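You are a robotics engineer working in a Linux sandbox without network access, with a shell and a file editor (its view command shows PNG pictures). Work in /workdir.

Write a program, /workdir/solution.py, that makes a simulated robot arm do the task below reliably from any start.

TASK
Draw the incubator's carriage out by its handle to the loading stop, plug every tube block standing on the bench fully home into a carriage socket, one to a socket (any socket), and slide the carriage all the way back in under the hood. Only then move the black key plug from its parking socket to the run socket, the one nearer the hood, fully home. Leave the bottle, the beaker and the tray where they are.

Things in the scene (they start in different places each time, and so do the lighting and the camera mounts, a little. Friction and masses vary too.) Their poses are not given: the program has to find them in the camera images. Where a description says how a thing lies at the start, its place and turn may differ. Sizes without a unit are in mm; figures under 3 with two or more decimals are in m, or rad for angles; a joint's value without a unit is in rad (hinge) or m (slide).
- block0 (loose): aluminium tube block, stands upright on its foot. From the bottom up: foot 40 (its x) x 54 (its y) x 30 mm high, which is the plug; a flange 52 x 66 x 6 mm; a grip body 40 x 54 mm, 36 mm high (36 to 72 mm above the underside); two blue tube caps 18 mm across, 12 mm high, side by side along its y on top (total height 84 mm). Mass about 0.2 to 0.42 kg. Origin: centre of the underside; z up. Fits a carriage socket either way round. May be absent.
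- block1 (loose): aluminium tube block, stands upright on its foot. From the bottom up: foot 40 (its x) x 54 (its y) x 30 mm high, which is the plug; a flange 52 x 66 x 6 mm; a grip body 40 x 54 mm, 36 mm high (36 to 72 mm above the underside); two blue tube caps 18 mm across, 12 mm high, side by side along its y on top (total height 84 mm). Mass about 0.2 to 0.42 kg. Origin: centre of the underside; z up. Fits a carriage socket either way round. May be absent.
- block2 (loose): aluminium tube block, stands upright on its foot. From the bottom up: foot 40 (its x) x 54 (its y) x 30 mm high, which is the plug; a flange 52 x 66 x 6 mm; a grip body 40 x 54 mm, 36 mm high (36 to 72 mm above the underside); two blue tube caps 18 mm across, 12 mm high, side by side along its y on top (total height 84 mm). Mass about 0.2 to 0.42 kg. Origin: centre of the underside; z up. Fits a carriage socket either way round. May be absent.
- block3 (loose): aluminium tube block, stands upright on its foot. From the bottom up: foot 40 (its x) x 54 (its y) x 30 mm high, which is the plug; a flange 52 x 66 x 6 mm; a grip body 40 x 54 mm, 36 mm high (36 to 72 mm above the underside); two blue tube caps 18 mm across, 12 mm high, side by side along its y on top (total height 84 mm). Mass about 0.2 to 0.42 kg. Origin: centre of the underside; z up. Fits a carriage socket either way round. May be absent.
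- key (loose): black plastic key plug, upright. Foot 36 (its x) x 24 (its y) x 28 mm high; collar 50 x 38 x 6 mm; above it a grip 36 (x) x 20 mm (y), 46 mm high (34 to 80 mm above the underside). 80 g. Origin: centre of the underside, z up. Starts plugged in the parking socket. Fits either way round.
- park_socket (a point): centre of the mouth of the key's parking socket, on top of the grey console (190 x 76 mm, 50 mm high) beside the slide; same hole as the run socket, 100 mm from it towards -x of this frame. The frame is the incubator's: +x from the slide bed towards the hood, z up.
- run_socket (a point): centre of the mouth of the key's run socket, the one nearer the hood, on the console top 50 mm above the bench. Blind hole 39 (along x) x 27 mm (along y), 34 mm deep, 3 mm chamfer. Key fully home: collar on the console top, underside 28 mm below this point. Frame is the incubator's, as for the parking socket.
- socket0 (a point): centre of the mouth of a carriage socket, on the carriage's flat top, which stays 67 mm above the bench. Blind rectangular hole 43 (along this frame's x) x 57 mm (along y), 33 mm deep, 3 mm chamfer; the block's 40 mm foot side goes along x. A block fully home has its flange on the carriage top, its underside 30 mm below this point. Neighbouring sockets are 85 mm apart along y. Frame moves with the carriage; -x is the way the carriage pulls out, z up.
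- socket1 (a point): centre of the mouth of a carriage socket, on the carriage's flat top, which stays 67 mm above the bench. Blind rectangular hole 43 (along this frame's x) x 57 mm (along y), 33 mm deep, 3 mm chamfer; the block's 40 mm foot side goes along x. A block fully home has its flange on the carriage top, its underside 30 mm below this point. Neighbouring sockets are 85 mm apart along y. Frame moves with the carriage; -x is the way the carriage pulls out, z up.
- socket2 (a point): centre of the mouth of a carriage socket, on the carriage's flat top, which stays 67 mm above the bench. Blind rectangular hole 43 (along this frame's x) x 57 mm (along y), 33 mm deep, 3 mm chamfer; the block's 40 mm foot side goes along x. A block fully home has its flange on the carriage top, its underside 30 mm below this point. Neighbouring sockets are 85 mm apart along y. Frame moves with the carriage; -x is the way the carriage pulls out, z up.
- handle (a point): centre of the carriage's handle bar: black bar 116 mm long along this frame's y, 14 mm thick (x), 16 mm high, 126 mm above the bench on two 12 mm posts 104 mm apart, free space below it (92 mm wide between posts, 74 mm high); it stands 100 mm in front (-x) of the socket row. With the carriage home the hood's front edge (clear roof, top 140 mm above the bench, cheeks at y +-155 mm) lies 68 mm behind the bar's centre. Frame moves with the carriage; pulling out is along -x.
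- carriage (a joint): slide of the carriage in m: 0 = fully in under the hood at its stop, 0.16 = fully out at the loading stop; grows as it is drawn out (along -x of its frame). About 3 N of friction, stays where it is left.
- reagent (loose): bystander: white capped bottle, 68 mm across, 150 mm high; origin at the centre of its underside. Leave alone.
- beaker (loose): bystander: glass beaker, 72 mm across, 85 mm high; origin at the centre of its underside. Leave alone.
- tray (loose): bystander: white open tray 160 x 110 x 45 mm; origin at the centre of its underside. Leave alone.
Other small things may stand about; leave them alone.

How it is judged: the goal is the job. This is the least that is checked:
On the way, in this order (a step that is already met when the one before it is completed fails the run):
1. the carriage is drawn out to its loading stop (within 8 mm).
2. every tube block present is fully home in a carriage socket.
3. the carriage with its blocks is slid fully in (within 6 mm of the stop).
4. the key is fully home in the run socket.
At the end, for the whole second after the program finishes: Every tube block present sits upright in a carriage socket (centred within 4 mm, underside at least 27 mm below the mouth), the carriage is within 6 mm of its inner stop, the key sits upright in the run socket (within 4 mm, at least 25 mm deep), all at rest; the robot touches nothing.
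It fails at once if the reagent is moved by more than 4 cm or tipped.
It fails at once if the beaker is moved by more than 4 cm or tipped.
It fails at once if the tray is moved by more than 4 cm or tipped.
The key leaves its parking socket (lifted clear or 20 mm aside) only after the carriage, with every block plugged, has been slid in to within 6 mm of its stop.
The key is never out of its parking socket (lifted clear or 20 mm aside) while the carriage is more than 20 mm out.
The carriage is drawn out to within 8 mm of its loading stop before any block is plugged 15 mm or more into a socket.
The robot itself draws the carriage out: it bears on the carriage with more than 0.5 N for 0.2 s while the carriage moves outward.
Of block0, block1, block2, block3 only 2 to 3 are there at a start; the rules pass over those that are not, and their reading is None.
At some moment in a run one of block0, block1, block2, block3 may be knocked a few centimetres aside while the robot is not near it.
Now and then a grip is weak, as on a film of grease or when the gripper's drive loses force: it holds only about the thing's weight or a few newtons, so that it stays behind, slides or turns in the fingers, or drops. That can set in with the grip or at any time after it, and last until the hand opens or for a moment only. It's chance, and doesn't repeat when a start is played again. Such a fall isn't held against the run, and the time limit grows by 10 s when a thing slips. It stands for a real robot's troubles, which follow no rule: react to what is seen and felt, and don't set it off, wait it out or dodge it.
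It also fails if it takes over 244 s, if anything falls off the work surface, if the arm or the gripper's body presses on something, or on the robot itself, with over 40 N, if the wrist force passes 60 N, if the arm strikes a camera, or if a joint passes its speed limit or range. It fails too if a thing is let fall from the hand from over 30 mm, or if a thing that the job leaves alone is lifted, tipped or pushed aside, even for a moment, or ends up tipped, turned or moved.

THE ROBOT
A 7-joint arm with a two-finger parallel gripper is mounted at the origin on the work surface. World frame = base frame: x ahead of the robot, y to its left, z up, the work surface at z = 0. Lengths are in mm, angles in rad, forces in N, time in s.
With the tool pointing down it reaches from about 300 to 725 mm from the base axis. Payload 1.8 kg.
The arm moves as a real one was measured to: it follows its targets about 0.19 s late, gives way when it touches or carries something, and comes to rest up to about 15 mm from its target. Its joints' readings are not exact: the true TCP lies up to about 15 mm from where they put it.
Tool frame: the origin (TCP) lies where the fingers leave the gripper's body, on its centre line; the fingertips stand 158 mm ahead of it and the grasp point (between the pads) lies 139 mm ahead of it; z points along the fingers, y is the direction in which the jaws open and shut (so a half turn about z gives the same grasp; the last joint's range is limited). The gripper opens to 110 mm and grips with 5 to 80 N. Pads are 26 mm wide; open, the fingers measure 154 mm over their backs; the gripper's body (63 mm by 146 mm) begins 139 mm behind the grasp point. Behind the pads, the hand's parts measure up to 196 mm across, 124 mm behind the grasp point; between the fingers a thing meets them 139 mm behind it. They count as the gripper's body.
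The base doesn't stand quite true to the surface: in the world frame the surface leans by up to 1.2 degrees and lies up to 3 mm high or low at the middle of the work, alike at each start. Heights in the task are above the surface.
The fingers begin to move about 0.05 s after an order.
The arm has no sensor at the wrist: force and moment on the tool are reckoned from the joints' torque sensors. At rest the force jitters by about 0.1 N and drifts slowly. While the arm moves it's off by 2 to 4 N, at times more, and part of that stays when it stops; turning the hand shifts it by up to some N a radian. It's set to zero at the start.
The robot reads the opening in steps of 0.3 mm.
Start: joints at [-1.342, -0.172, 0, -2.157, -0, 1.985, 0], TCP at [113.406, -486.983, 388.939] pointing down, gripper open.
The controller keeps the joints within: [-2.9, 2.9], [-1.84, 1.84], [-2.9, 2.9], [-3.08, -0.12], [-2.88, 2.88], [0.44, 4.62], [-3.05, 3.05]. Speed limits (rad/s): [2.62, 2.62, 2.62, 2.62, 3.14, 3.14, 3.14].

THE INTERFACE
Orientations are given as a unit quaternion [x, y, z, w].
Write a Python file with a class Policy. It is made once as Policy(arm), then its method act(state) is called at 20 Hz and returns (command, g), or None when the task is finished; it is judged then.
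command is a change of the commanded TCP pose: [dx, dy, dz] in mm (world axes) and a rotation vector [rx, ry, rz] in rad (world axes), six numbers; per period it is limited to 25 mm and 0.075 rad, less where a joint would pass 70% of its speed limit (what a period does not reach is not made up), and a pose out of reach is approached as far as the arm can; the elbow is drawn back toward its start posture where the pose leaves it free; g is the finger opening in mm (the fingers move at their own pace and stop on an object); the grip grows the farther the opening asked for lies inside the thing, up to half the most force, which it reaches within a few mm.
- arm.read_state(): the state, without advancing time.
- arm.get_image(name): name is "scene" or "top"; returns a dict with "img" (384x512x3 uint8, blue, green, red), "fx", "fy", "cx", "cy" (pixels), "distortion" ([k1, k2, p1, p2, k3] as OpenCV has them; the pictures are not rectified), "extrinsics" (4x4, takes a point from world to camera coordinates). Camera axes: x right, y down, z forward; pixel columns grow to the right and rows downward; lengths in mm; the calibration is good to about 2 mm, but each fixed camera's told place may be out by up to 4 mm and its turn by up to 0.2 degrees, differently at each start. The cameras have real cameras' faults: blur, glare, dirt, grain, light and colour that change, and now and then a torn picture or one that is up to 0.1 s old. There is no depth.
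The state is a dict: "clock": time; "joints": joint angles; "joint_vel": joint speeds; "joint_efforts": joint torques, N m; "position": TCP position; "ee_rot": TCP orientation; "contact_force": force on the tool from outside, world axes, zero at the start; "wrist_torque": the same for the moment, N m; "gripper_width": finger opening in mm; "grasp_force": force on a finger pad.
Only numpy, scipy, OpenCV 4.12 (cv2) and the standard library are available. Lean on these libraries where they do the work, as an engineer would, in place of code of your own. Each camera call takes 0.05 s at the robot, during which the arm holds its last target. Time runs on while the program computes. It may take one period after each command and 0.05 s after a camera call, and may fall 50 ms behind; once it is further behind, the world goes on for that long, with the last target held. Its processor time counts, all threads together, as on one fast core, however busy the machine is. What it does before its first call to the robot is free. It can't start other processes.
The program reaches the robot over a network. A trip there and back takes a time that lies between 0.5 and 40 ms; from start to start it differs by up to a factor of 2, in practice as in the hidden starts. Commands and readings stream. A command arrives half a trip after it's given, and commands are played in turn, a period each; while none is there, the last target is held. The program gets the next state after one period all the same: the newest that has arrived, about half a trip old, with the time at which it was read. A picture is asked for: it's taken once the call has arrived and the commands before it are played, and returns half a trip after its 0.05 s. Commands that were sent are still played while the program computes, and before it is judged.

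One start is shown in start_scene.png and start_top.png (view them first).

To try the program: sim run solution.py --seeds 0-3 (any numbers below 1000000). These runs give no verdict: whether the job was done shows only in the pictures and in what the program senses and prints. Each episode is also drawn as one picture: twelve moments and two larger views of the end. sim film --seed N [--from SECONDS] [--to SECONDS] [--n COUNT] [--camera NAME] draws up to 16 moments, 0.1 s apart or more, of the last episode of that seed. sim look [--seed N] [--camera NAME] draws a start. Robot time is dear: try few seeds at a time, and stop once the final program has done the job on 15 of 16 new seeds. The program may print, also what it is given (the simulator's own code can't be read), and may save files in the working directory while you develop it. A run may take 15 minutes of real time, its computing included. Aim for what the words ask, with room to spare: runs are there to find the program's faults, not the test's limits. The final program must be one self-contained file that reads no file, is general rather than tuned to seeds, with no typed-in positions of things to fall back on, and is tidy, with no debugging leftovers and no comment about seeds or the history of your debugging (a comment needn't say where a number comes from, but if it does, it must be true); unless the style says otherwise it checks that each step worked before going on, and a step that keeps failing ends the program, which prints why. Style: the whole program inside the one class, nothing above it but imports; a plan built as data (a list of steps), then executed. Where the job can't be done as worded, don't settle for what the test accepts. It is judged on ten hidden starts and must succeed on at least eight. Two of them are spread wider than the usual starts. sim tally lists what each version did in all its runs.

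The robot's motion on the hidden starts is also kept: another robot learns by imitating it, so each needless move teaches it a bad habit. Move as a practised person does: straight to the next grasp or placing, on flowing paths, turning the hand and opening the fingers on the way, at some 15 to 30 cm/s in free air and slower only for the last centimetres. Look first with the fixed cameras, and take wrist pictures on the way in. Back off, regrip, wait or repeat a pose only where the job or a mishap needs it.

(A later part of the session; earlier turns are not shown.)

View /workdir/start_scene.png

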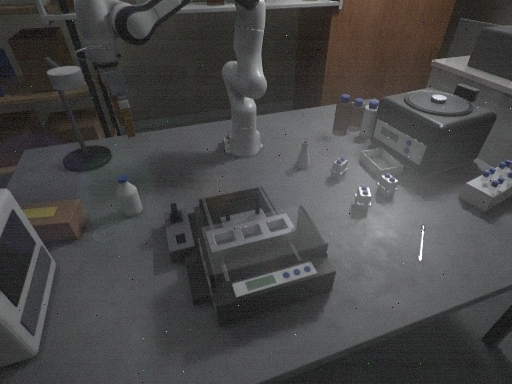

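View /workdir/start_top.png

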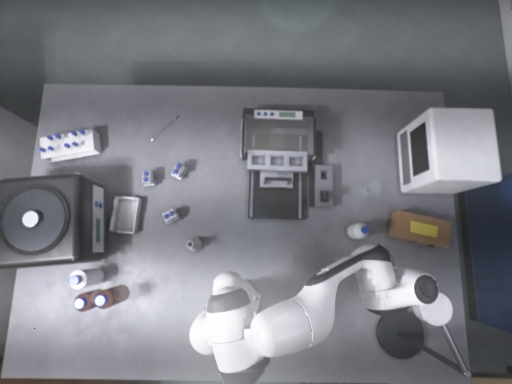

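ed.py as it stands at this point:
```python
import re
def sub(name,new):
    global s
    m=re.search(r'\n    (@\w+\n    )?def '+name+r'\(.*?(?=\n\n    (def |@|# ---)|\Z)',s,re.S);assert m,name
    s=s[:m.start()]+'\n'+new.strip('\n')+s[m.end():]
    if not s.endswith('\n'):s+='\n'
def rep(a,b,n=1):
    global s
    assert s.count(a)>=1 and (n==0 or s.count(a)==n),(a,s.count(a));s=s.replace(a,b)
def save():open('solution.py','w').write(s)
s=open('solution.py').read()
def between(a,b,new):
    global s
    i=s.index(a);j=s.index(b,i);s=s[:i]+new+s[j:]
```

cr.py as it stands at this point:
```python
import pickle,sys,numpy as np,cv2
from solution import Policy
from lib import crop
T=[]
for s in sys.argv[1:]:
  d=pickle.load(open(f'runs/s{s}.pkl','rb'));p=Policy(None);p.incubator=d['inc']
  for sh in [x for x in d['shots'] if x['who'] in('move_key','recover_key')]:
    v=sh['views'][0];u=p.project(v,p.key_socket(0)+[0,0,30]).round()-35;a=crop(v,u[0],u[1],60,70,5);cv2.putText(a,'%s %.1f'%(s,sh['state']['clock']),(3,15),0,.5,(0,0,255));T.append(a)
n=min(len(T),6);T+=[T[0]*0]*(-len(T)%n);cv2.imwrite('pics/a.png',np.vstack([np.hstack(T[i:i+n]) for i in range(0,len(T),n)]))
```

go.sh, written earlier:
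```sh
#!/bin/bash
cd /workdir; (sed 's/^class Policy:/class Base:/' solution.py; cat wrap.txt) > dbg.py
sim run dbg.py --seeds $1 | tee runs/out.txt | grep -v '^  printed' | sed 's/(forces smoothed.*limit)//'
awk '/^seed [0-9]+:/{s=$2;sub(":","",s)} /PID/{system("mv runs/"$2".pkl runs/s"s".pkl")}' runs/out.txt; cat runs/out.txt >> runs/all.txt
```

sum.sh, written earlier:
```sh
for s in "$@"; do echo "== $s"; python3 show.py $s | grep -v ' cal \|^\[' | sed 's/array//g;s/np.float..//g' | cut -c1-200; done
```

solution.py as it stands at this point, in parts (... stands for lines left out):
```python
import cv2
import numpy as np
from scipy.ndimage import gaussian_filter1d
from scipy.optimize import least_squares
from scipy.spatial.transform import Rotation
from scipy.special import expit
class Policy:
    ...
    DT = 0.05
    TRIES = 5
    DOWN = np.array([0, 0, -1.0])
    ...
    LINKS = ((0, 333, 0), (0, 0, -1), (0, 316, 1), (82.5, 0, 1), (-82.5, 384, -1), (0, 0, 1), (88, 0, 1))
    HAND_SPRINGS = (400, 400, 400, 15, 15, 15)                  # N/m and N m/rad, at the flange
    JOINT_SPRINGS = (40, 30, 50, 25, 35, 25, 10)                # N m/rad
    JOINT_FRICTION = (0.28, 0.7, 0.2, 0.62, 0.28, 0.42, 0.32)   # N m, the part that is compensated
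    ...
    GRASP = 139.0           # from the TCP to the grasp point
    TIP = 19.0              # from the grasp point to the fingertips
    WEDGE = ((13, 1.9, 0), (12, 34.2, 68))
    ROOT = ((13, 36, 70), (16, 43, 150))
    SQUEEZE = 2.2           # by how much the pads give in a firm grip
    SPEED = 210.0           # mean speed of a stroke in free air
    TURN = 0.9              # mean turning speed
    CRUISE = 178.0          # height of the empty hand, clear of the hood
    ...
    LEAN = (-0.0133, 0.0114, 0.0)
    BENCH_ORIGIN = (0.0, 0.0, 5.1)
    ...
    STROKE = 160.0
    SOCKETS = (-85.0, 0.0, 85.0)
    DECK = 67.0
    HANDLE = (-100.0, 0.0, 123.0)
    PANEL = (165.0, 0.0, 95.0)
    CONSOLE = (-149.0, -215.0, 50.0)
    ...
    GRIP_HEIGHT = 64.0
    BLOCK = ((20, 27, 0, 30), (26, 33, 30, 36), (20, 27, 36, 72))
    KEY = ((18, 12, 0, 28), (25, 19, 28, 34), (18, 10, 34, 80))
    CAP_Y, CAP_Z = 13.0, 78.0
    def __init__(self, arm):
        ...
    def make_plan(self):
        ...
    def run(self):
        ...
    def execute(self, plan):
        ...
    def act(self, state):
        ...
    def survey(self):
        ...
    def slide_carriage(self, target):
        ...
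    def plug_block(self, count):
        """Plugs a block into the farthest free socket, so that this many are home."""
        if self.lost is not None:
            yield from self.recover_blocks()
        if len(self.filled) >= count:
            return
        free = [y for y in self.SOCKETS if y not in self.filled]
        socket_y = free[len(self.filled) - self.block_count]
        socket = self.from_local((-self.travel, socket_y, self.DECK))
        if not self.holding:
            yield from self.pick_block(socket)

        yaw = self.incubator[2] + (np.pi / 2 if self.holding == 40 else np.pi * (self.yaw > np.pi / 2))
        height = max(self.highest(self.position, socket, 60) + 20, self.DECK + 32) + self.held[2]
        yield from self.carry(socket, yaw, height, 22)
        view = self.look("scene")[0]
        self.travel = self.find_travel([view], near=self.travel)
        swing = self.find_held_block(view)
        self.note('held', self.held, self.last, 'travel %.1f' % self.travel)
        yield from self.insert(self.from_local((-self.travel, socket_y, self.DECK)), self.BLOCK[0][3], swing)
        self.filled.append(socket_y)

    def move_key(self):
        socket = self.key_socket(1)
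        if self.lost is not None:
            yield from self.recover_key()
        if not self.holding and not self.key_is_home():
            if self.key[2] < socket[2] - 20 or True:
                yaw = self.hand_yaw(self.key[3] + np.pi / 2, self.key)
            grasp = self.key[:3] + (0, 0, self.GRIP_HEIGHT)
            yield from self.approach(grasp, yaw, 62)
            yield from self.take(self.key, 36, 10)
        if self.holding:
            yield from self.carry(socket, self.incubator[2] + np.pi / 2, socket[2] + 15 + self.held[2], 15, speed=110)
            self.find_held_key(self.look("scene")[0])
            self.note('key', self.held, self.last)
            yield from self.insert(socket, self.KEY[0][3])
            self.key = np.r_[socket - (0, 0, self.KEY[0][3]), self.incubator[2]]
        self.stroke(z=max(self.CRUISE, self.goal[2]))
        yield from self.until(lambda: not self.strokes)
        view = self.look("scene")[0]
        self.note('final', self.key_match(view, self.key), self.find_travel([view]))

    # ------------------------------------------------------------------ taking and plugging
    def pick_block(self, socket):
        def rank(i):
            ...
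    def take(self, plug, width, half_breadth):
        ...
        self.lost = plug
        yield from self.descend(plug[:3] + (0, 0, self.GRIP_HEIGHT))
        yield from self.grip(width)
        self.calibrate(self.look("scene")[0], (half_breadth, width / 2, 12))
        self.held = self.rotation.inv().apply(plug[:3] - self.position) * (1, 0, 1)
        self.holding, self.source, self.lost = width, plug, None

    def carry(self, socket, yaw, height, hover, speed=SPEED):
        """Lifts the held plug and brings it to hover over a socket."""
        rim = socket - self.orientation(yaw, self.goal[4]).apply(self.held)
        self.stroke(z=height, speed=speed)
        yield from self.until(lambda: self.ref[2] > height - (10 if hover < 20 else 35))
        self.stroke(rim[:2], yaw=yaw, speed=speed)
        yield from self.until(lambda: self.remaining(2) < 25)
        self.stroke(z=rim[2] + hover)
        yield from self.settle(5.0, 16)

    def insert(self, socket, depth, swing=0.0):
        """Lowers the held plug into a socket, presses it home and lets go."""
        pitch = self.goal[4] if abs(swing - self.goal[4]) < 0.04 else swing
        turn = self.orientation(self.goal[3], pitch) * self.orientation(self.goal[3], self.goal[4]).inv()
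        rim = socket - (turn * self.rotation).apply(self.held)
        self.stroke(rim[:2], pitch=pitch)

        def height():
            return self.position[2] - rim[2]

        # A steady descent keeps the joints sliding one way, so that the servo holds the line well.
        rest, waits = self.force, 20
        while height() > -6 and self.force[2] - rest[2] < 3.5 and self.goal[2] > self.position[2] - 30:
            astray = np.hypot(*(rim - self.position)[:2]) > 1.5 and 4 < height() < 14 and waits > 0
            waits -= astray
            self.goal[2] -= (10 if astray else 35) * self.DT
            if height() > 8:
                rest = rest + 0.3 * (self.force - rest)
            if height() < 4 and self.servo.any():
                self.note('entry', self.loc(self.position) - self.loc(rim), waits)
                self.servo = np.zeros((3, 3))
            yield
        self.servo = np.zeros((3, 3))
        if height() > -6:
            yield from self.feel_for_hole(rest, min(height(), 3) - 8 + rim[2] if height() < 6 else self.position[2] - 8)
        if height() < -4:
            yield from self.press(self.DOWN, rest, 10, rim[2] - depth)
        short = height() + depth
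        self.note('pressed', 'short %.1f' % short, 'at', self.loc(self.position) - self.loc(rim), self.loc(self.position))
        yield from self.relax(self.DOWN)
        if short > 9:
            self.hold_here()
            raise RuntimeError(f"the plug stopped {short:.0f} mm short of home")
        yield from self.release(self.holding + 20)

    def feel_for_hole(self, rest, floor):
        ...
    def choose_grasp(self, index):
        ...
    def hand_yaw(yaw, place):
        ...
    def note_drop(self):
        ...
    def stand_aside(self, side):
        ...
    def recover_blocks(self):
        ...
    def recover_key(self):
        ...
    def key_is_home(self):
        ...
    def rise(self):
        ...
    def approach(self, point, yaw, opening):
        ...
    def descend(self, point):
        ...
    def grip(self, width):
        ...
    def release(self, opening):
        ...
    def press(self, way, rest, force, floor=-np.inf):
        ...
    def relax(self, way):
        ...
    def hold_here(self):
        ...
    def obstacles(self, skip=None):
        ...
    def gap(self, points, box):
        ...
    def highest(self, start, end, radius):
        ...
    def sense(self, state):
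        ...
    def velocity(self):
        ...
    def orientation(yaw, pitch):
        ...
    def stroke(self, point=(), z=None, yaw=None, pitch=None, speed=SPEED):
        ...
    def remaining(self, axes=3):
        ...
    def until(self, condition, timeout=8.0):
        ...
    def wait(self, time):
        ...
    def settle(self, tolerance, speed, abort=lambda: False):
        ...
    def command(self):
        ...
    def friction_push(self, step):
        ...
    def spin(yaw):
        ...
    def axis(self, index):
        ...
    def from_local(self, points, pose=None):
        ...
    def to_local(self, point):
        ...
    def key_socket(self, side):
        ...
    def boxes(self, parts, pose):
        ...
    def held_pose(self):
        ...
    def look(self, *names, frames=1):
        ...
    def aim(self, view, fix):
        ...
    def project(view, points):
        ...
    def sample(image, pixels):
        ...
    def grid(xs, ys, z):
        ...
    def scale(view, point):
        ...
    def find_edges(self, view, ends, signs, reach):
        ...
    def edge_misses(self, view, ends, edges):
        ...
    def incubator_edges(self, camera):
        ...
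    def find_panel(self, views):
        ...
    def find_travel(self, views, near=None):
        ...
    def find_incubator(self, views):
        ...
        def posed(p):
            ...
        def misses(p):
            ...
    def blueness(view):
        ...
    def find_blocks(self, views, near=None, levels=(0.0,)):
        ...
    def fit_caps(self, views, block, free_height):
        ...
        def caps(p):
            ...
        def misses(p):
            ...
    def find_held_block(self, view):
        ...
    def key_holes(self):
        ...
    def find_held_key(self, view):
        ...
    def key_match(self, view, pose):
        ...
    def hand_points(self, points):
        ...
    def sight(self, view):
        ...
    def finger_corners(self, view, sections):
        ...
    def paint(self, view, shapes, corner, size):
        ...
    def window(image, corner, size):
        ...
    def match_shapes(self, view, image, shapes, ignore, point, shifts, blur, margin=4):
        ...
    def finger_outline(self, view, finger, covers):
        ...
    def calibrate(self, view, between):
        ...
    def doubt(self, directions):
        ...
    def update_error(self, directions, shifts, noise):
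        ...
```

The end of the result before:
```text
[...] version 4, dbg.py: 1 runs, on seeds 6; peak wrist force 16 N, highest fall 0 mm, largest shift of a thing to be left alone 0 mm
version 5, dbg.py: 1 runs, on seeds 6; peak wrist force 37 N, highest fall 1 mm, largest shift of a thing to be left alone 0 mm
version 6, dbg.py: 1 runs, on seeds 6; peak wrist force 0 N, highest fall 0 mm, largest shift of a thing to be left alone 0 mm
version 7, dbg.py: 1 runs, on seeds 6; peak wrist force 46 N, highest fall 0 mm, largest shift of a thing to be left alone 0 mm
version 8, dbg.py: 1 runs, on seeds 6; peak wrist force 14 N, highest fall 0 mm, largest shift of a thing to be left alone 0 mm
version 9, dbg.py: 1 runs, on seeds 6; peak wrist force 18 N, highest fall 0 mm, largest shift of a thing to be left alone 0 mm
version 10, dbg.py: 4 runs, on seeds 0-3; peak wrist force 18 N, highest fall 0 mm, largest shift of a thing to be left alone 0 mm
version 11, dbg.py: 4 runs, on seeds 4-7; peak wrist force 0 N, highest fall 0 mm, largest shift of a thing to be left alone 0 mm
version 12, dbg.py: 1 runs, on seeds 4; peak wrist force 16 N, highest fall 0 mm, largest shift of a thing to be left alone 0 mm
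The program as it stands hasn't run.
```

```bash
cd /workdir && sed -n 305,560p solution.py
```

```bash
cd /workdir && sed -n 560,782p solution.py; cat lib.py
```

View /workdir/start_scene.png

View /workdir/start_top.png

```text
    def choose_grasp(self, index):
        """The hand's yaw, the width gripped, the opening and the room around the fingers for a block.

        Across the narrow side is preferred: the jaws then centre the block the way the scene camera
        judges worst.
        """
        block, options = self.blocks[index], []
        for width, turn in ((40, np.pi / 2), (54, 0)):
            yaw, room = self.hand_yaw(block[3] + turn, block), 100
            for box in self.obstacles(skip=index):
                reach = box[5] - (block[2] + self.GRIP_HEIGHT - self.TIP)
                if reach > -4:
                    back = width / 2 + min(2 + 0.48 * max(reach, 0), 43)
                    outline = np.mgrid[-13:14:13, -back:back:9j, :1].reshape(3, -1).T
                    room = min(room, self.gap(outline @ self.spin(yaw).T + block[:3], box))
            options.append((yaw, width, width + 2 * np.clip(room - 5, 7, 15), room))
        return options[0] if options[0][3] >= min(10, options[1][3]) else options[1]

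    @staticmethod
    def hand_yaw(yaw, place):
        """Of a grasp's two yaws, the one that keeps the last joint well within its range."""
        middle = np.pi / 2 + np.arctan2(place[1], place[0]) / 4
        return middle + (yaw - middle + np.pi / 2) % np.pi - np.pi / 2

    # ------------------------------------------------------------------ after a mishap

    def note_drop(self):
        """Brakes the hand when the jaws have closed on nothing, and gives the error to raise."""
        self.lost, self.holding = self.source, None
        self.goal = self.ref.copy()
        self.strokes = []
        self.servo = np.eye(3)
        self.bias[2] = 0
        return RuntimeError("it slipped out of the fingers")

    def stand_aside(self, side):
        """Takes the hand out of both cameras' view of the work, to one side of the incubator."""
        self.stroke(z=self.CRUISE + 60, pitch=0)
        yield from self.until(lambda: self.ref[2] > self.CRUISE)
        bearing = np.arctan2(self.incubator[1], self.incubator[0]) + side * 0.6
        self.stroke(self.spin(bearing)[:2, 0] * 450, yaw=np.pi / 2)
        yield from self.until(lambda: not self.strokes)
        return self.look("scene", "top", frames=3)

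    def recover_blocks(self):
        yield from self.rise()
        seen = self.find_blocks(self.look("scene"), near=self.lost)
        if seen and np.hypot(*(seen[0] - self.lost)[:2]) < 20:
            self.blocks.append(seen[0])
        else:
            views = yield from self.stand_aside(-1)
            self.travel = self.find_travel(views)
            self.blocks = []
            for block in self.find_blocks(views, levels=np.arange(0, 73, 12.0)):
                x, y, z = self.to_local(block[:3])
                socket_y = min(self.SOCKETS, key=lambda s: abs(s - y))
                self.note('found', self.loc(block[:3]), block[3])
                if max(abs(x + self.travel), abs(y - socket_y), abs(z - self.DECK + self.BLOCK[0][3])) < 7:
                    self.filled = sorted({socket_y, *self.filled})
                elif x < 0 or abs(y) > 165:
                    self.blocks.append(block)
            if len(self.blocks) + len(self.filled) < self.block_count:
                raise RuntimeError("a block is nowhere to be seen standing upright")
        self.lost = None

    def recover_key(self):
        raise RuntimeError("key lost")
        yield

    def key_is_home(self):
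        return np.linalg.norm(self.key[:3] - self.key_socket(1) + (0, 0, self.KEY[0][3])) < 6

    # ------------------------------------------------------------------ simple skills

    def rise(self):
        if self.goal[2] < self.CRUISE:
            self.stroke(z=self.CRUISE, pitch=0)
            yield from self.until(lambda: self.ref[2] > self.CRUISE - 28)

    def approach(self, point, yaw, opening):
        """Takes the empty hand up and across until it is nearly over the point."""
        yield from self.rise()
        self.opening = opening
        self.stroke(point[:2], yaw=yaw)
        if self.goal[2] > self.CRUISE:
            yield from self.until(lambda: self.remaining(2) < 200)
            self.stroke(z=self.CRUISE, speed=80)
        yield from self.until(lambda: self.remaining(2) < 15 and abs(self.goal[3] - self.ref[3]) < 0.1)

    def descend(self, point):
        rest = self.force
        self.stroke(point, speed=130)
        yield from self.settle(4.0, 25, abort=lambda: self.force[2] - rest[2] > 9)
        if self.position[2] > point[2] + 7:
            yield from self.relax(self.DOWN)
            self.hold_here()
            raise RuntimeError("the fingers came down on something")

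    def grip(self, width):
        opening, self.opening = self.opening, width - 10
        self.servo = np.zeros((3, 3))
        yield from self.until(lambda: self.state["grasp_force"] > 25, 0.9)
        yield from self.wait(0.1)
        self.hold_here()
        found, force = self.width + self.SQUEEZE, self.state["grasp_force"]
        if abs(found - width) > 4 or force < 20:
            yield from self.release(opening)
            raise RuntimeError(f"the jaws closed on {found:.0f} mm, not {width} mm, with {force:.0f} N")

    def release(self, opening):
        self.holding, self.opening = None, opening
        yield from self.until(lambda: self.width > opening - 2, 1.0)
        self.hold_here()

    def press(self, way, rest, force, floor=-np.inf):
        """Advances along a direction until the hand stands still against the force.

        The arm's springs turn a push downwards partly outwards, so below the floor on which it expects
        to land the push leans towards the base.
        """
        inwards = -np.r_[self.position[:2], 0] / np.hypot(*self.position[:2])
        standing = 0
        for _ in range(100):
            load = way @ (rest - self.force)
            standing = standing + 1 if abs(way @ self.velocity) < 6 and load > 0.7 * force else 0
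            if standing > 2:
                return
            step = np.clip(8 * (force - load), -30, 50) * self.DT
            self.goal[:3] += step * (way + 0.5 * inwards * (self.goal[2] < floor))
            yield

    def relax(self, way):
        """Takes off the load with which the hand is pressing along a direction."""
        self.strokes = []
        self.servo = np.zeros((3, 3))
        self.goal = np.r_[self.position, self.ref[3:]]
        self.bias[:3] -= way * (way @ self.bias[:3])
        yield from self.wait(0.2)

    def hold_here(self):
        """Resumes the servo from where the hand is, without changing the command."""
        shift = self.position - self.goal[:3]
        self.goal[:3] += shift
        self.ref[:3] += shift
        self.bias[:3] -= shift
        self.servo = np.eye(3)

    def obstacles(self, skip=None):
        """Boxes that stand on the bench, as (x, y, yaw, half length, half width, top)."""
        local = [(82, 0, 114, 162, 140), (-self.travel, 0, 45, 136, self.DECK),
                 (self.HANDLE[0] - self.travel, 0, 7, 58, 134), (*self.CONSOLE[:2], 95, 38, 50)]
        local += [(-self.travel, y, 22, 29, 121) for y in self.filled]
        boxes = [(*self.from_local((x, y, 0))[:2], self.incubator[2], *size) for x, y, *size in local]
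        return boxes + [(x, y, yaw, 22, 29, z + 84) for i, (x, y, z, yaw) in enumerate(self.blocks) if i != skip]

    def gap(self, points, box):
        """Least horizontal distance of the points from a box."""
        inside = (points[:, :2] - box[:2]) @ self.spin(box[2])[:2, :2]
        return np.linalg.norm(np.maximum(abs(inside) - box[3:5], 0), axis=1).min()

    def highest(self, start, end, radius):
        path = np.linspace(start, end, 40)
        return max(box[5] for box in self.obstacles() if self.gap(path, box) < radius)

    # ------------------------------------------------------------------ motion

    def sense(self, state):
        """The hand's pose in the bench frame, corrected for the arm's estimated error."""
        self.state = state
        read = Rotation.from_quat(state["ee_rot"])
        point = state["position"] + read.apply((0, 0, self.GRASP))
        frame, columns = np.eye(4), []
        for (a, d, quarter), q in zip(self.LINKS, state["joints"]):
            ca, sa, c, s = 1 - abs(quarter), quarter, np.cos(q), np.sin(q)
            frame = frame @ [[c, -s, 0, a], [s * ca, c * ca, -sa, -d * sa], [s * sa, c * sa, ca, d * ca], [0, 0, 0, 1]]
            columns.append(frame[:3, 2:])
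        axes, origins = np.transpose(columns, (2, 0, 1))
        self.jacobian = np.r_[np.c_[np.cross(axes, point - origins).T, np.eye(3)], np.c_[axes.T, np.zeros((3, 3))]]
        self.offset = self.jacobian @ self.error
        self.position = self.lean.inv().apply(point + self.offset[:3] - self.BENCH_ORIGIN)
        self.rotation = self.lean.inv() * Rotation.from_rotvec(self.offset[3:]) * read
        x_axis = self.rotation.apply((1, 0, 0))
        self.yaw = np.pi / 2 + np.arctan2(-x_axis[0], x_axis[1])
        self.force = np.array(state["contact_force"])
        self.width = state["gripper_width"]

    @property
    def velocity(self):
        return (self.trail[-1] - self.trail[-3]) / (2 * self.DT)

    @staticmethod
    def orientation(yaw, pitch):
        return Rotation.from_euler("ZYX", (yaw, pitch, np.pi))

    def stroke(self, point=(), z=None, yaw=None, pitch=None, speed=SPEED):
        """Starts a smooth stroke to a new goal.  Strokes add up, so overlapping ones round a corner."""
        goal = self.goal.copy()
        goal[:len(point)] = point
        goal[2:] = [old if new is None else new for old, new in zip(goal[2:], (z, yaw, pitch))]
        step = goal - self.goal
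        length = np.linalg.norm(step[:3])
        time = max(length / speed, np.sqrt(length / 180), np.linalg.norm(step[3:]) / self.TURN, self.DT)
        self.strokes.append([step, 0.0, self.DT / time])
        self.goal = goal

    def remaining(self, axes=3):
        return np.linalg.norm((self.goal - self.ref)[:axes])

    def until(self, condition, timeout=8.0):
        for _ in range(round(timeout / self.DT)):
            yield
            if condition():
                return

    def wait(self, time):
        yield from self.until(lambda: False, time)

    def settle(self, tolerance, speed, abort=lambda: False):
        """Lets the strokes run out and the hand arrive."""
        yield from self.until(lambda: not self.strokes or abort())
        yield from self.until(lambda: abort() or np.linalg.norm(self.goal[:3] - self.position) < tolerance
                              and np.linalg.norm(self.velocity) < speed, 0.9)

    def command(self):
        """Advances the strokes, and cancels the arm's sag and friction.

        A model of the arm (a delay and a second-order lag) is fed the same orders; what the arm
        does differently is the disturbance, and the bias follows its opposite while the hand is slow.
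        """
        for stroke in self.strokes:
            stroke[1] += stroke[2]
        self.strokes = [stroke for stroke in self.strokes if stroke[1] < 1]
        self.ref = self.goal - sum(step * (1 - u * u * (3 - 2 * u)) for step, u, _ in self.strokes)

        for _ in range(min(round((self.state["clock"] - self.model_time) / self.DT), 20)):
            for _ in range(5):
                self.model_rate += 0.01 * (90 * (self.orders[0] - self.model) - 13 * self.model_rate)
                self.model += 0.01 * self.model_rate
            self.orders[0] = self.orders[1]
        self.model_time = self.state["clock"]
        change = self.model - np.r_[self.position, self.yaw] - self.bias
        change[3] = (change[3] + np.pi) % (2 * np.pi) - np.pi
        across, down, turn = np.hypot(*self.model_rate[:2]), self.model_rate[2], self.model_rate[3]
        haste = np.r_[[np.hypot(across, 0.3 * down) / 35] * 2, np.hypot(across, down) / 50, turn / 0.1]
        change *= 0.18 / (1 + haste ** 2)
        limit = np.array([16, 16, 22, 0.04])
        self.bias = np.clip(self.bias + np.r_[self.servo @ change[:3], change[3]], -limit, limit)
        order = self.ref[:4] + self.bias
        push = self.friction_push(order - self.orders[1])
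        self.orders[1] = order

        rotation = Rotation.from_rotvec(push[3:] - self.offset[3:]) * self.lean * self.orientation(order[3], self.ref[4])
        point = self.lean.apply(order[:3]) + self.BENCH_ORIGIN + push[:3] - self.offset[:3]
        move = point - rotation.apply((0, 0, self.GRASP)) - self.sent[0]
        turn = (rotation * self.sent[1].inv()).as_rotvec()
        move *= 20 / max(np.linalg.norm(move), 20)
```

```text
        move *= 20 / max(np.linalg.norm(move), 20)
        turn *= 0.072 / max(np.linalg.norm(turn), 0.072)
        self.sent = self.sent[0] + move, Rotation.from_rotvec(turn) * self.sent[1]
        return np.r_[move, turn]

    def friction_push(self, step):
        """The extra displacement at which the arm's springs overcome its joints' friction on a step."""
        joints = self.jacobian[:, :7] / [[1000], [1000], [1000], [1], [1], [1]]
        turning = np.linalg.pinv(joints) @ np.r_[step[:3] / 1000, 0, 0, step[3]]
        self.sliding = np.clip(self.sliding + turning / 0.002, -1, 1)
        flange = np.r_[joints[:3] + np.cross(joints[3:].T, self.rotation.apply((0, 0, -0.2225))).T, joints[3:]]
        stiffness = flange.T @ np.diag(self.HAND_SPRINGS) @ flange + np.diag(self.JOINT_SPRINGS)
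        return self.jacobian[:, :7] @ np.linalg.solve(stiffness, self.JOINT_FRICTION * self.sliding)

    # ------------------------------------------------------------------ geometry and cameras

    @staticmethod
    def spin(yaw):
        c, s = np.cos(yaw), np.sin(yaw)
        return np.array([[c, -s, 0], [s, c, 0], [0, 0, 1]])

    def axis(self, index):
        return self.spin(self.incubator[2])[:, index]

    def from_local(self, points, pose=None):
        x, y, yaw = self.incubator if pose is None else pose
        return np.asarray(points, float) @ self.spin(yaw).T + (x, y, 0)

    def to_local(self, point):
        return (point - (*self.incubator[:2], 0)) @ self.spin(self.incubator[2])

    def key_socket(self, side):
        """The mouth of the parking socket (-1) or of the run socket (+1)."""
        return self.from_local(np.add(self.CONSOLE, (50 * side, 0, 0)))

    def boxes(self, parts, pose):
        """The corners of each of a plug's boxes when it stands at a pose."""
        return np.array([[(i * x, j * y, z) for i in (-1, 1) for j in (-1, 1) for z in heights]
                         for x, y, *heights in parts]) @ self.spin(pose[3]).T + pose[:3]

    def held_pose(self):
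        return np.r_[self.hand_points(self.held), self.yaw - (0 if self.holding == 54 else np.pi / 2)]

    def look(self, *names, frames=1):
        views = []
        for name in names:
            shots = [self.arm.get_image(name) for _ in range(frames)]
            image = np.median([s["img"] for s in shots], axis=0) if frames > 1 else shots[0]["img"]
            view = dict(shots[0], name=name, img=image.astype(np.float32))
            view["red"] = view["img"][..., 2].copy()
            views.append(self.aim(view, self.camera_fix[name]))
        return views

    def aim(self, view, fix):
        """Sets a view's bench-to-camera transform, with a small shift and turn (mrad) of the camera."""
        told, turn = view["extrinsics"], cv2.Rodrigues(fix[3:] / 1000)[0]
        view["R"] = turn @ told[:3, :3] @ self.lean.as_matrix()
        view["t"] = turn @ (told[:3, :3] @ self.BENCH_ORIGIN + told[:3, 3]) + fix[:3]
        return view

    @staticmethod
    def project(view, points):
        """Pixels of bench points of any array shape (cv2.projectPoints is too slow for whole grids)."""
        p = np.asarray(points) @ view["R"].T + view["t"]
        x, y = p[..., 0] / p[..., 2], p[..., 1] / p[..., 2]
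        k1, k2, p1, p2, k3 = view["distortion"]
        r = x * x + y * y
        radial = 1 + r * (k1 + r * (k2 + r * k3))
        return np.stack([view["fx"] * (x * radial + 2 * p1 * x * y + p2 * (r + 2 * x * x)) + view["cx"],
                         view["fy"] * (y * radial + 2 * p2 * x * y + p1 * (r + 2 * y * y)) + view["cy"]], -1)

    @staticmethod
    def sample(image, pixels):
        return cv2.remap(image, pixels.astype(np.float32), None, cv2.INTER_CUBIC, borderMode=cv2.BORDER_REPLICATE)

    @staticmethod
    def grid(xs, ys, z):
        x, y = np.meshgrid(xs, ys, indexing="ij")
        return np.stack([x, y, np.full_like(x, z)], -1)

    @staticmethod
    def scale(view, point):
        """Pixels per mm at a point."""
        return view["fx"] / (view["R"][2] @ point + view["t"][2])

    def find_edges(self, view, ends, signs, reach):
        """Searches across each 3-D segment for its edge; sign 0 takes an edge of either contrast.

        Returns the pixel found, the normal, and the edge's strength (0 where none was found).
        """
        a, b = self.project(view, ends[:, 0]), self.project(view, ends[:, 1])
        normal = (b - a)[:, ::-1] * (1, -1)
        normal /= np.linalg.norm(normal, axis=1, keepdims=True)
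        steps = np.arange(-reach - 1, reach + 1.01, 0.25)
        pixels = np.linspace(a, b, 7, axis=1)[:, :, None] + steps[:, None] * normal[:, None, None]
        profile = self.sample(view["red"], pixels.reshape(len(a), -1, 2)).reshape(len(a), 7, -1).mean(1)
        slope = 4 * gaussian_filter1d(profile, 1.5, order=1)
        slope = np.where(signs[:, None] == 0, abs(slope), slope * signs[:, None])
        peak = slope[:, 4:-4].argmax(1) + 4
        before, best, after = (slope[np.arange(len(a)), peak + k] for k in (-1, 0, 1))
        shift = steps[peak] + np.clip((before - after) / (8 * (before - 2 * best + after) - 1e-9), -0.25, 0.25)
        found = (best > before) & (best >= after) & (best > 2)
        return (a + b) / 2 + shift[:, None] * normal, normal, best * found

    def edge_misses(self, view, ends, edges):
        pixel, normal, strength = edges
        return ((self.project(view, ends.mean(1)) - pixel) * normal).sum(1) * np.minimum(strength / 10, 1)

    # ------------------------------------------------------------------ seeing the incubator

    def incubator_edges(self, camera):
        """Local edge segments that a camera sees well: ends, contrast, and whether on the carriage."""
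        top = camera == "top"
        px, _, pz = self.PANEL
        cx, cy, cz = self.CONSOLE
        # Rectangles: centre, half sizes, height, sides (x: the -x side, X: the +x side), +1 if bright.
        fixed = [(px, 0, 20.7, 110.5, pz, "xXyY", 1), (px - 0.4, -40.5, 13, 37.5, pz, "XyY", -1),
                 (-255.2, 0, 50, 126.3, 0 if top else 24.7, "x", -1), (-255.2, 0, 50, 126.3, 24.7, "Y", -1),
                 (-245, 110, 50, 6.2, 31.3, "yY", 1), (-245, -110, 50, 6.2, 31.3, "yY", 1),
                 (cx, cy, 95, 38, cz, "XY", 1), (cx, cy, 95, 38, cz, "y", 0)]
        moving = [(0, 0, 45.5, 136, self.DECK, "Xy", 1), (-94, 0, 24.6, 75.2, 43.5, "xyY", 1)]
        moving += [(0, y, 22.5, 29.5, self.DECK - 1.5, "xyY", -1) for y in self.SOCKETS]
        if top:
            moving += [(-100, 0, 6, 45, 134, "X", -1), (-100, 0, 7, 45, 118, "x", -1)]
        corners = {"x": ((-1, 1), (-1, -1)), "y": ((-1, -1), (1, -1)), "X": ((1, -1), (1, 1)), "Y": ((1, 1), (-1, 1))}
        pieces = []
        for n, (x, y, half_x, half_y, z, sides, sign) in enumerate(fixed + moving):
            for side in sides:
                a, b = (np.array([x + i * half_x, y + j * half_y, z]) for i, j in corners[side])
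                length = np.linalg.norm(b - a)
                cuts = a + np.outer(np.linspace(5, length - 5, max(round(length / 35), 1) + 1), (b - a) / length)
                pieces += [(ends, sign, n >= len(fixed)) for ends in zip(cuts, cuts[1:])]
        return [np.array(column) for column in zip(*pieces)]

    def find_panel(self, views):
        """A first pose of the incubator, from its white control panel on the dark housing."""
        plane = self.grid(np.arange(450, 1150, 5.0), np.arange(-550, 400, 5.0), self.PANEL[2])
        maps = [self.sample(view["red"], self.project(view, plane)) for view in views]
        patch = self.grid(np.arange(-20, 21) * 5.0, np.arange(-32, 33) * 5.0, 0)
        best = (-np.inf,)
        for yaw in np.radians(np.arange(-36, 37, 3)):
            x, y, _ = np.moveaxis(patch @ self.spin(yaw), -1, 0)
            template = np.float32((abs(x) < 21) & (abs(y) < 110))
            template[(abs(x) < 13) & (abs(y + 40) < 38)] = 0.6
            template[(abs(x) < 8) & (abs(y - 60) < 38)] = 0.6
            mask = np.float32((abs(x) < 30) & (abs(y) < 145))
            score = sum(np.nan_to_num(cv2.matchTemplate(m, template, cv2.TM_CCOEFF_NORMED, mask=mask),
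                                      posinf=0, neginf=0).clip(-1, 1) for m in maps)
            _, peak, _, (j, i) = cv2.minMaxLoc(score)
            if peak > best[0]:
                best = (peak, *(plane[i + 20, j + 32] - self.spin(yaw) @ self.PANEL)[:2], yaw)
        return np.array(best[1:])

    def find_travel(self, views, near=None):
        """How far the carriage is out: where its edges are strongest, refined by their offsets."""
        travels = np.arange(-8, self.STROKE + 9, 2.0) if near is None else near + np.arange(-16, 9, 2.0)
        models = [[column[moving] for column in (ends, signs)]
                  for ends, signs, moving in (self.incubator_edges(view["name"]) for view in views)]
        score = 0
        for view, (ends, signs) in zip(views, models):
            slid = self.from_local(ends - travels[:, None, None, None] * (1, 0, 0))
            strength = self.find_edges(view, slid.reshape(-1, 2, 3), np.tile(signs, len(travels)), 0.75)[2]
            score = score + np.sqrt(strength).reshape(len(travels), -1).sum(1)
        travel, offsets = travels[gaussian_filter1d(score, 1.5).argmax()], []
        for view, (ends, signs) in zip(views, models):
            facing = ends[:, 0, 0] == ends[:, 1, 0]
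            here, further = (self.from_local(ends[facing] - (travel + more, 0, 0)) for more in (0, 1))
            edges = self.find_edges(view, here, signs[facing], 1.0)
            miss, next_miss = (self.edge_misses(view, e, edges)[edges[2] > 0] for e in (here, further))
            offsets.extend(miss / (miss - next_miss))
        return travel + (np.median(offsets) if offsets else 0)

    def find_incubator(self, views):
        """Fits the incubator's pose, the carriage's travel and both cameras' mounting errors."""
        models = [self.incubator_edges(view["name"]) for view in views]
        spread = np.tile([2.0, 2.0, 2.0, 1.5, 1.5, 1.5], 2)

        def posed(p):
            for view, (ends, signs, moving), fix in zip(views, models, p[4:].reshape(2, 6)):
                slid = ends - moving[:, None, None] * (p[3], 0, 0)
                yield self.aim(view, fix), self.from_local(slid, p[:3]), signs, moving

        def misses(p):
            return np.concatenate([self.edge_misses(view, ends, found) / 0.3
                                   for (view, ends, _, _), found in zip(posed(p), edges)])

        p = np.r_[self.find_panel(views), np.zeros(13)]
        for stage, reach in enumerate((4, 3, 2, 2, 1.5)):
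            if stage == 3:
                self.incubator = p[:3]
                p[3] = self.find_travel(views)
            edges = []
            for view, ends, signs, moving in posed(p):
                pixel, normal, strength = self.find_edges(view, ends, signs, reach)
                edges.append((pixel, normal, strength * (~moving | (stage >= 3))))
            for _ in range(2):
                weight = 1 / np.sqrt(1 + (misses(p) / (reach if stage > 1 else 4 * reach)) ** 2)
                p = least_squares(lambda p: np.r_[misses(p) * weight, p[4:] / spread], p, method="lm").x
        strength = np.concatenate([found[2] for found in edges])
        if np.mean((abs(misses(p)) < 2) & (strength > 0)) < 0.5:
            raise RuntimeError("the incubator is not in sight")
        self.incubator, self.travel = p[:3], float(np.clip(p[3], 0, self.STROKE))
        self.camera_fix = dict(zip((view["name"] for view in views), p[4:].reshape(2, 6)))

    # ------------------------------------------------------------------ seeing the blocks

    @staticmethod
    def blueness(view):
        if "blue" not in view:
            b, g, r = cv2.split(view["img"])
            blue = (b - (g + r) / 2) / (b + 38)
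            usual = cv2.medianBlur(np.clip(blue * 200 + 128, 0, 255).astype(np.uint8), 21)
            view["blue"] = blue - (usual.astype(np.float32) - 128) / 200
        return view["blue"]

    def find_blocks(self, views, near=None, levels=(0.0,)):
        """Upright blocks, found by their pairs of blue caps: the clearest first, or the nearest.

        levels are the heights at which they may stand; with several, two views settle the height.
        """
        if near is None:
            xs, ys = np.arange(100, 800, 3.0), np.arange(-600, 750, 3.0)
        else:
import pickle,cv2,numpy as np,glob
F=sorted(glob.glob('data/g*.pkl'))
def load(k):
    d=pickle.load(open(F[k],'rb')); o={}
    for n in('scene','top'):
        c=dict(d[n][0]); c['img']=np.median([x['img'] for x in d[n]],0).astype(np.float32); c['raw']=[x['img'] for x in d[n]]; o[n]=c
    return o
def proj(c,P):
    P=np.asarray(P,float); E=c['extrinsics']; q=P@E[:3,:3].T+E[:3,3]
    x=q[...,0]/q[...,2];y=q[...,1]/q[...,2];k1,k2,p1,p2,k3=c['distortion'];r=x*x+y*y
    f=1+r*(k1+r*(k2+r*k3))
    return np.stack([c['fx']*(x*f+2*p1*x*y+p2*(r+2*x*x))+c['cx'],c['fy']*(y*f+p1*(r+2*y*y)+2*p2*x*y)+c['cy']],-1)
def ray(c,uv):
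    K=np.array([[c['fx'],0,c['cx']],[0,c['fy'],c['cy']],[0,0,1]])
    n=cv2.undistortPoints(np.array(uv,float).reshape(-1,1,2),K,c['distortion']).reshape(-1,2)
    E=c['extrinsics'];o=-E[:3,:3].T@E[:3,3]
    return o,np.c_[n,np.ones(len(n))]@E[:3,:3]
def crop(c,u0,v0,w,h,s=8):
    im=np.clip(c['img'],0,255).astype(np.uint8)
    M=np.array([[s,0,-u0*s],[0,s,-v0*s]],float)
    return cv2.warpAffine(im,M,(w*s,h*s),flags=cv2.INTER_CUBIC)
```

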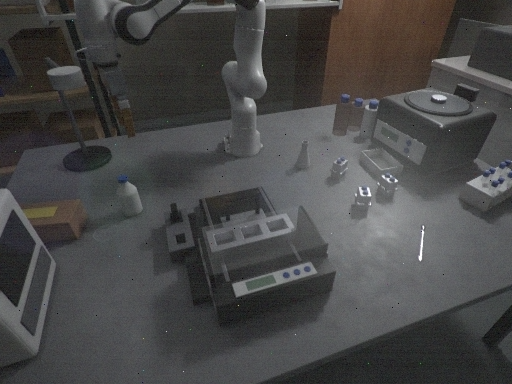

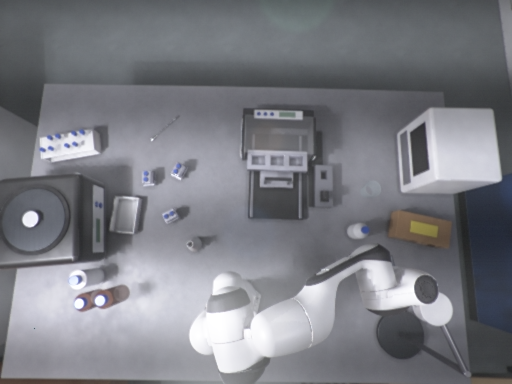

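```bash
cd /workdir && cat > e.py <<'EOF'
from ed import *
import ed
sub('move_key','''
    def move_key(self):
        socket = self.key_socket(1)
        if self.lost is not None:
            yield from self.recover_key()
        if not self.holding and not self.key_is_home():
            yield from self.approach(self.key, self.hand_yaw(self.key[3] + np.pi / 2, self.key), 62)
            yield from self.take(self.key, 36, 10)
        if self.holding:
            yield from self.carry(socket, self.incubator[2] + np.pi / 2, socket[2] + 36 + self.held[2], 24, speed=120)
            yield from self.insert(socket, self.KEY[0][3], 20)
            self.key = np.r_[socket - (0, 0, self.KEY[0][3]), self.incubator[2]]
        self.stroke(z=max(self.CRUISE + 20, self.goal[2]))
        yield from self.settle(10, 60)
        view = self.look("scene", frames=3)[0]
        self.note('final', self.key_match(view, self.key), self.find_travel([view]))
''')
rep("def insert(self, socket, depth, swing=0.0):","def insert(self, socket, depth, slack, swing=0.0):")
rep("self.BLOCK[0][3], swing)","self.BLOCK[0][3], 9, swing)")
rep("""        if short > 9:
            self.hold_here()
""","""        if short > slack:
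            self.held[2] += max(short - depth, 0)
            self.hold_here()
""")
rep("height - (10 if hover < 20 else 35))","height - margin)")
rep("def carry(self, socket, yaw, height, hover, speed=SPEED):","def carry(self, socket, yaw, height, margin, speed=SPEED):")
rep("rim[2] + hover)","rim[2] + 22)")
rep("yaw, height, 22)","yaw, height, 35)")
rep("self.held[2], 24, speed=120)","self.held[2], 14, speed=120)")
save()
EOF
python3 e.py && ./go.sh 4-7 && sh sum.sh 4 5 6 7; python3 cr.py 4 5 6 7
```

View /workdir/pics/a.png

```text
seed 4: ran (37.07 s, 0.94 s of it while the program computed)
  peaks : {'wrist_N': 14.68, 'joint_speed': 0.28}
    35.8 s, move the key: it slipped out of the fingers
    35.8 s, move the key: key lost
    35.8 s, move the key: key lost
    35.8 s, move the key: key lost
    35.8 s, move the key: key lost
    giving up: could not move the key in 5 tries
    PID 4870 dq [ 4.4  6.1  4.8 -7.8  1.5 -3.5 -0. ] [-2.   0.4 -0.8]
seed 5: ran (39.85 s, 0.97 s of it while the program computed)
  peaks : {'wrist_N': 19.3, 'joint_speed': 0.35}
    done
    PID 4869 dq [ 5.2  5.   4.7 -5.7  2.9 -3.5 -0. ] [-1.7  0.6 -0.1]
seed 6: ran (39.54 s, 0.95 s of it while the program computed)
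  peaks : {'wrist_N': 18.18, 'joint_speed': 0.47}
    done
    PID 4872 dq [ 5.   6.   4.6 -6.8  2.9 -5.  -0. ] [-0.9 -0.6  0.2]
seed 7: ran (39.28 s, 1.0 s of it while the program computed)
  peaks : {'wrist_N': 13.72, 'joint_speed': 0.31}
    done
    PID 4874 dq [ 5.5  4.6  3.6 -6.2  3.2 -5.1 -0. ] [-0.8  0.3  0.1]
seed 4 drawn, picture: /workdir/pics/film_38_4.png
seed 5 drawn, picture: /workdir/pics/film_38_5.png
seed 6 drawn, picture: /workdir/pics/film_38_6.png
seed 7 drawn, picture: /workdir/pics/film_38_7.png
4 run
== 4
7.20 touch [-9.1]
7.56 travel 159.38070427410946 9.116169439298869
9.26 relook [-1.2  1.  -0.   0. ]
13.66 held [ 1.4  0.  58.9] {'score': 0.88, 'was': ([ 2.9, -0. , 63.9]), 'caps': ([  0.9,   0. , -19.1]), 'side': 0.5, 'swing': 0.0, 'edge': 5.4} travel 159.7
15.61 search 1.15 [-156.4   -2.1  119.6]
16.31 pressed short 4.4 at [  2.3  -1.  -25.6] [-156.7   -1.9  100.3]
19.21 relook [-3.   2.3  0.   0.1]
24.57 held [ 0.6  0.  60.2] {'score': 0.87, 'was': ([ 0.6, -0. , 64.2]), 'caps': ([ -0.4,   0. , -17.8]), 'side': 1.0, 'swing': 0.0, 'edge': 6.0} travel 158.8
25.37 entry [ 0.5 -0.1  3.5] 20
26.82 pressed short -3.1 at [  0.9   0.9 -33.1] [-157.3   85.9   94.2]
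31.92 touch [-0.7]
32.27 travel 1.3115162184100362 -0.6635280556915206
35.27 WEAK 5 35.632 move_key/carry/until
== 5
8.18 touch [-7.8]
8.53 travel 157.87384008609894 7.795862617570345
10.08 relook [-0.1  1.2 -0.  -0. ]
14.14 held [ 3.1  0.  59.6] {'score': 0.87, 'was': ([ 2.6, -0. , 61.1]), 'caps': ([  2.6,   0. , -18.4]), 'side': 0.5, 'swing': 0.0, 'edge': 5.5} travel 157.9
14.89 entry [-0.7 -0.2  3.8] 20
15.89 pressed short 0.5 at [ -0.8  -0.4 -29.5] [-157.7   -2.7   97.1]
18.34 relook [-0.5  0.9 -0.   0. ]
23.14 held [ 0.5  0.  62.9] {'score': 0.84, 'was': ([-0.5, -0. , 63.9]), 'caps': ([  0.5,   0. , -15.1]), 'side': 0.0, 'swing': 0.0, 'edge': 5.8} travel 157.0
23.89 entry [-0.6 -0.1  3.1] 20
24.89 pressed short 1.0 at [ -0.2  -0.2 -29. ] [-156.7   85.1  100.8]
29.90 touch [-0.6]
30.25 travel -0.10062285220497827 -0.5744293488702604
33.95 WEAK 25 34.272 move_key/carry/until
35.90 entry [-1.3  0.4  2.9] 20
37.00 pressed short -2.2 at [ -0.9   0.6 -30.2] [ -99.6 -214.8   85.2]
38.40 final 0.7472216 -0.028248836282714112
== 6
7.22 touch [-7.8]
7.57 travel 158.47895758256024 7.785252236648439
9.22 relook [ 0.3 -1.5  0.  -0.1]
13.68 held [ 1.6  0.  59.5] {'score': 0.85, 'was': ([-0.6,  0. , 62. ]), 'caps': ([ -0.6,   0. , -18.5]), 'side': 1.0, 'swing': 0.015, 'edge': 7.0} travel 159.1
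14.47 entry [-0.4 -0.8  3. ] 19
15.53 pressed short 0.9 at [  0.2  -0.2 -29.1] [-158.2   -1.7   97.4]
23.02 held [-1.3  0.  59.4] {'score': 0.84, 'was': ([-0.8, -0. , 62.9]), 'caps': ([ -1.8,   0. , -18.6]), 'side': 0.5, 'swing': 0.0, 'edge': 7.4} travel 160.1
23.82 entry [ 0.2 -1.   3.5] 20
24.82 pressed short 2.8 at [  1.2  -0.3 -27.2] [-157.9   86.2   99.2]
29.83 touch [-0.]
30.18 travel 1.5395612643350165 -0.006108424766361337
35.63 entry [-0.9  0.5  2.4] 20
36.68 pressed short -0.4 at [ -1.    0.6 -28.4] [ -99.6 -216.    85.6]
38.08 final 0.74240786 1.0907273249018814
== 7
7.31 touch [-7.4]
7.67 travel 159.4284074114314 7.416542609449617
9.02 relook [-0.1  0.3 -0.  -0. ]
12.97 held [ 1.4  0.  55.8] {'score': 0.86, 'was': ([ 1.9,  0. , 60.8]), 'caps': ([ -0.1,   0. , -22.2]), 'side': 1.5, 'swing': 0.0, 'edge': 4.4} travel 159.5
13.82 entry [-1.  -0.4  3.8] 20
14.77 pressed short 4.2 at [  0.2  -0.3 -25.8] [-158.2   -1.    97. ]
17.37 relook [-1.5  1.5  0.  -0. ]
22.73 held [ 1.   0.  59.4] {'score': 0.86, 'was': ([ 2.5,  0. , 64.4]), 'caps': ([  0.5,   0. , -18.6]), 'side': 0.5, 'swing': 0.0, 'edge': 5.7} travel 159.1
23.57 entry [ 0.7 -0.3  2.7] 20
24.52 pressed short 4.3 at [  1.   -0.  -25.7] [-157.4   84.4  100.7]
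29.43 touch [-0.]
29.77 travel 1.0560998810095295 -0.012990935443789323
32.78 WEAK 24 34.272 move_key/carry/until
35.38 entry [-1.1  0.6  2.8] 20
36.43 pressed short -2.1 at [ -1.    0.7 -30.1] [ -99.7 -214.    84.5]
37.83 final 0.78252953 2.2467290531011255
```

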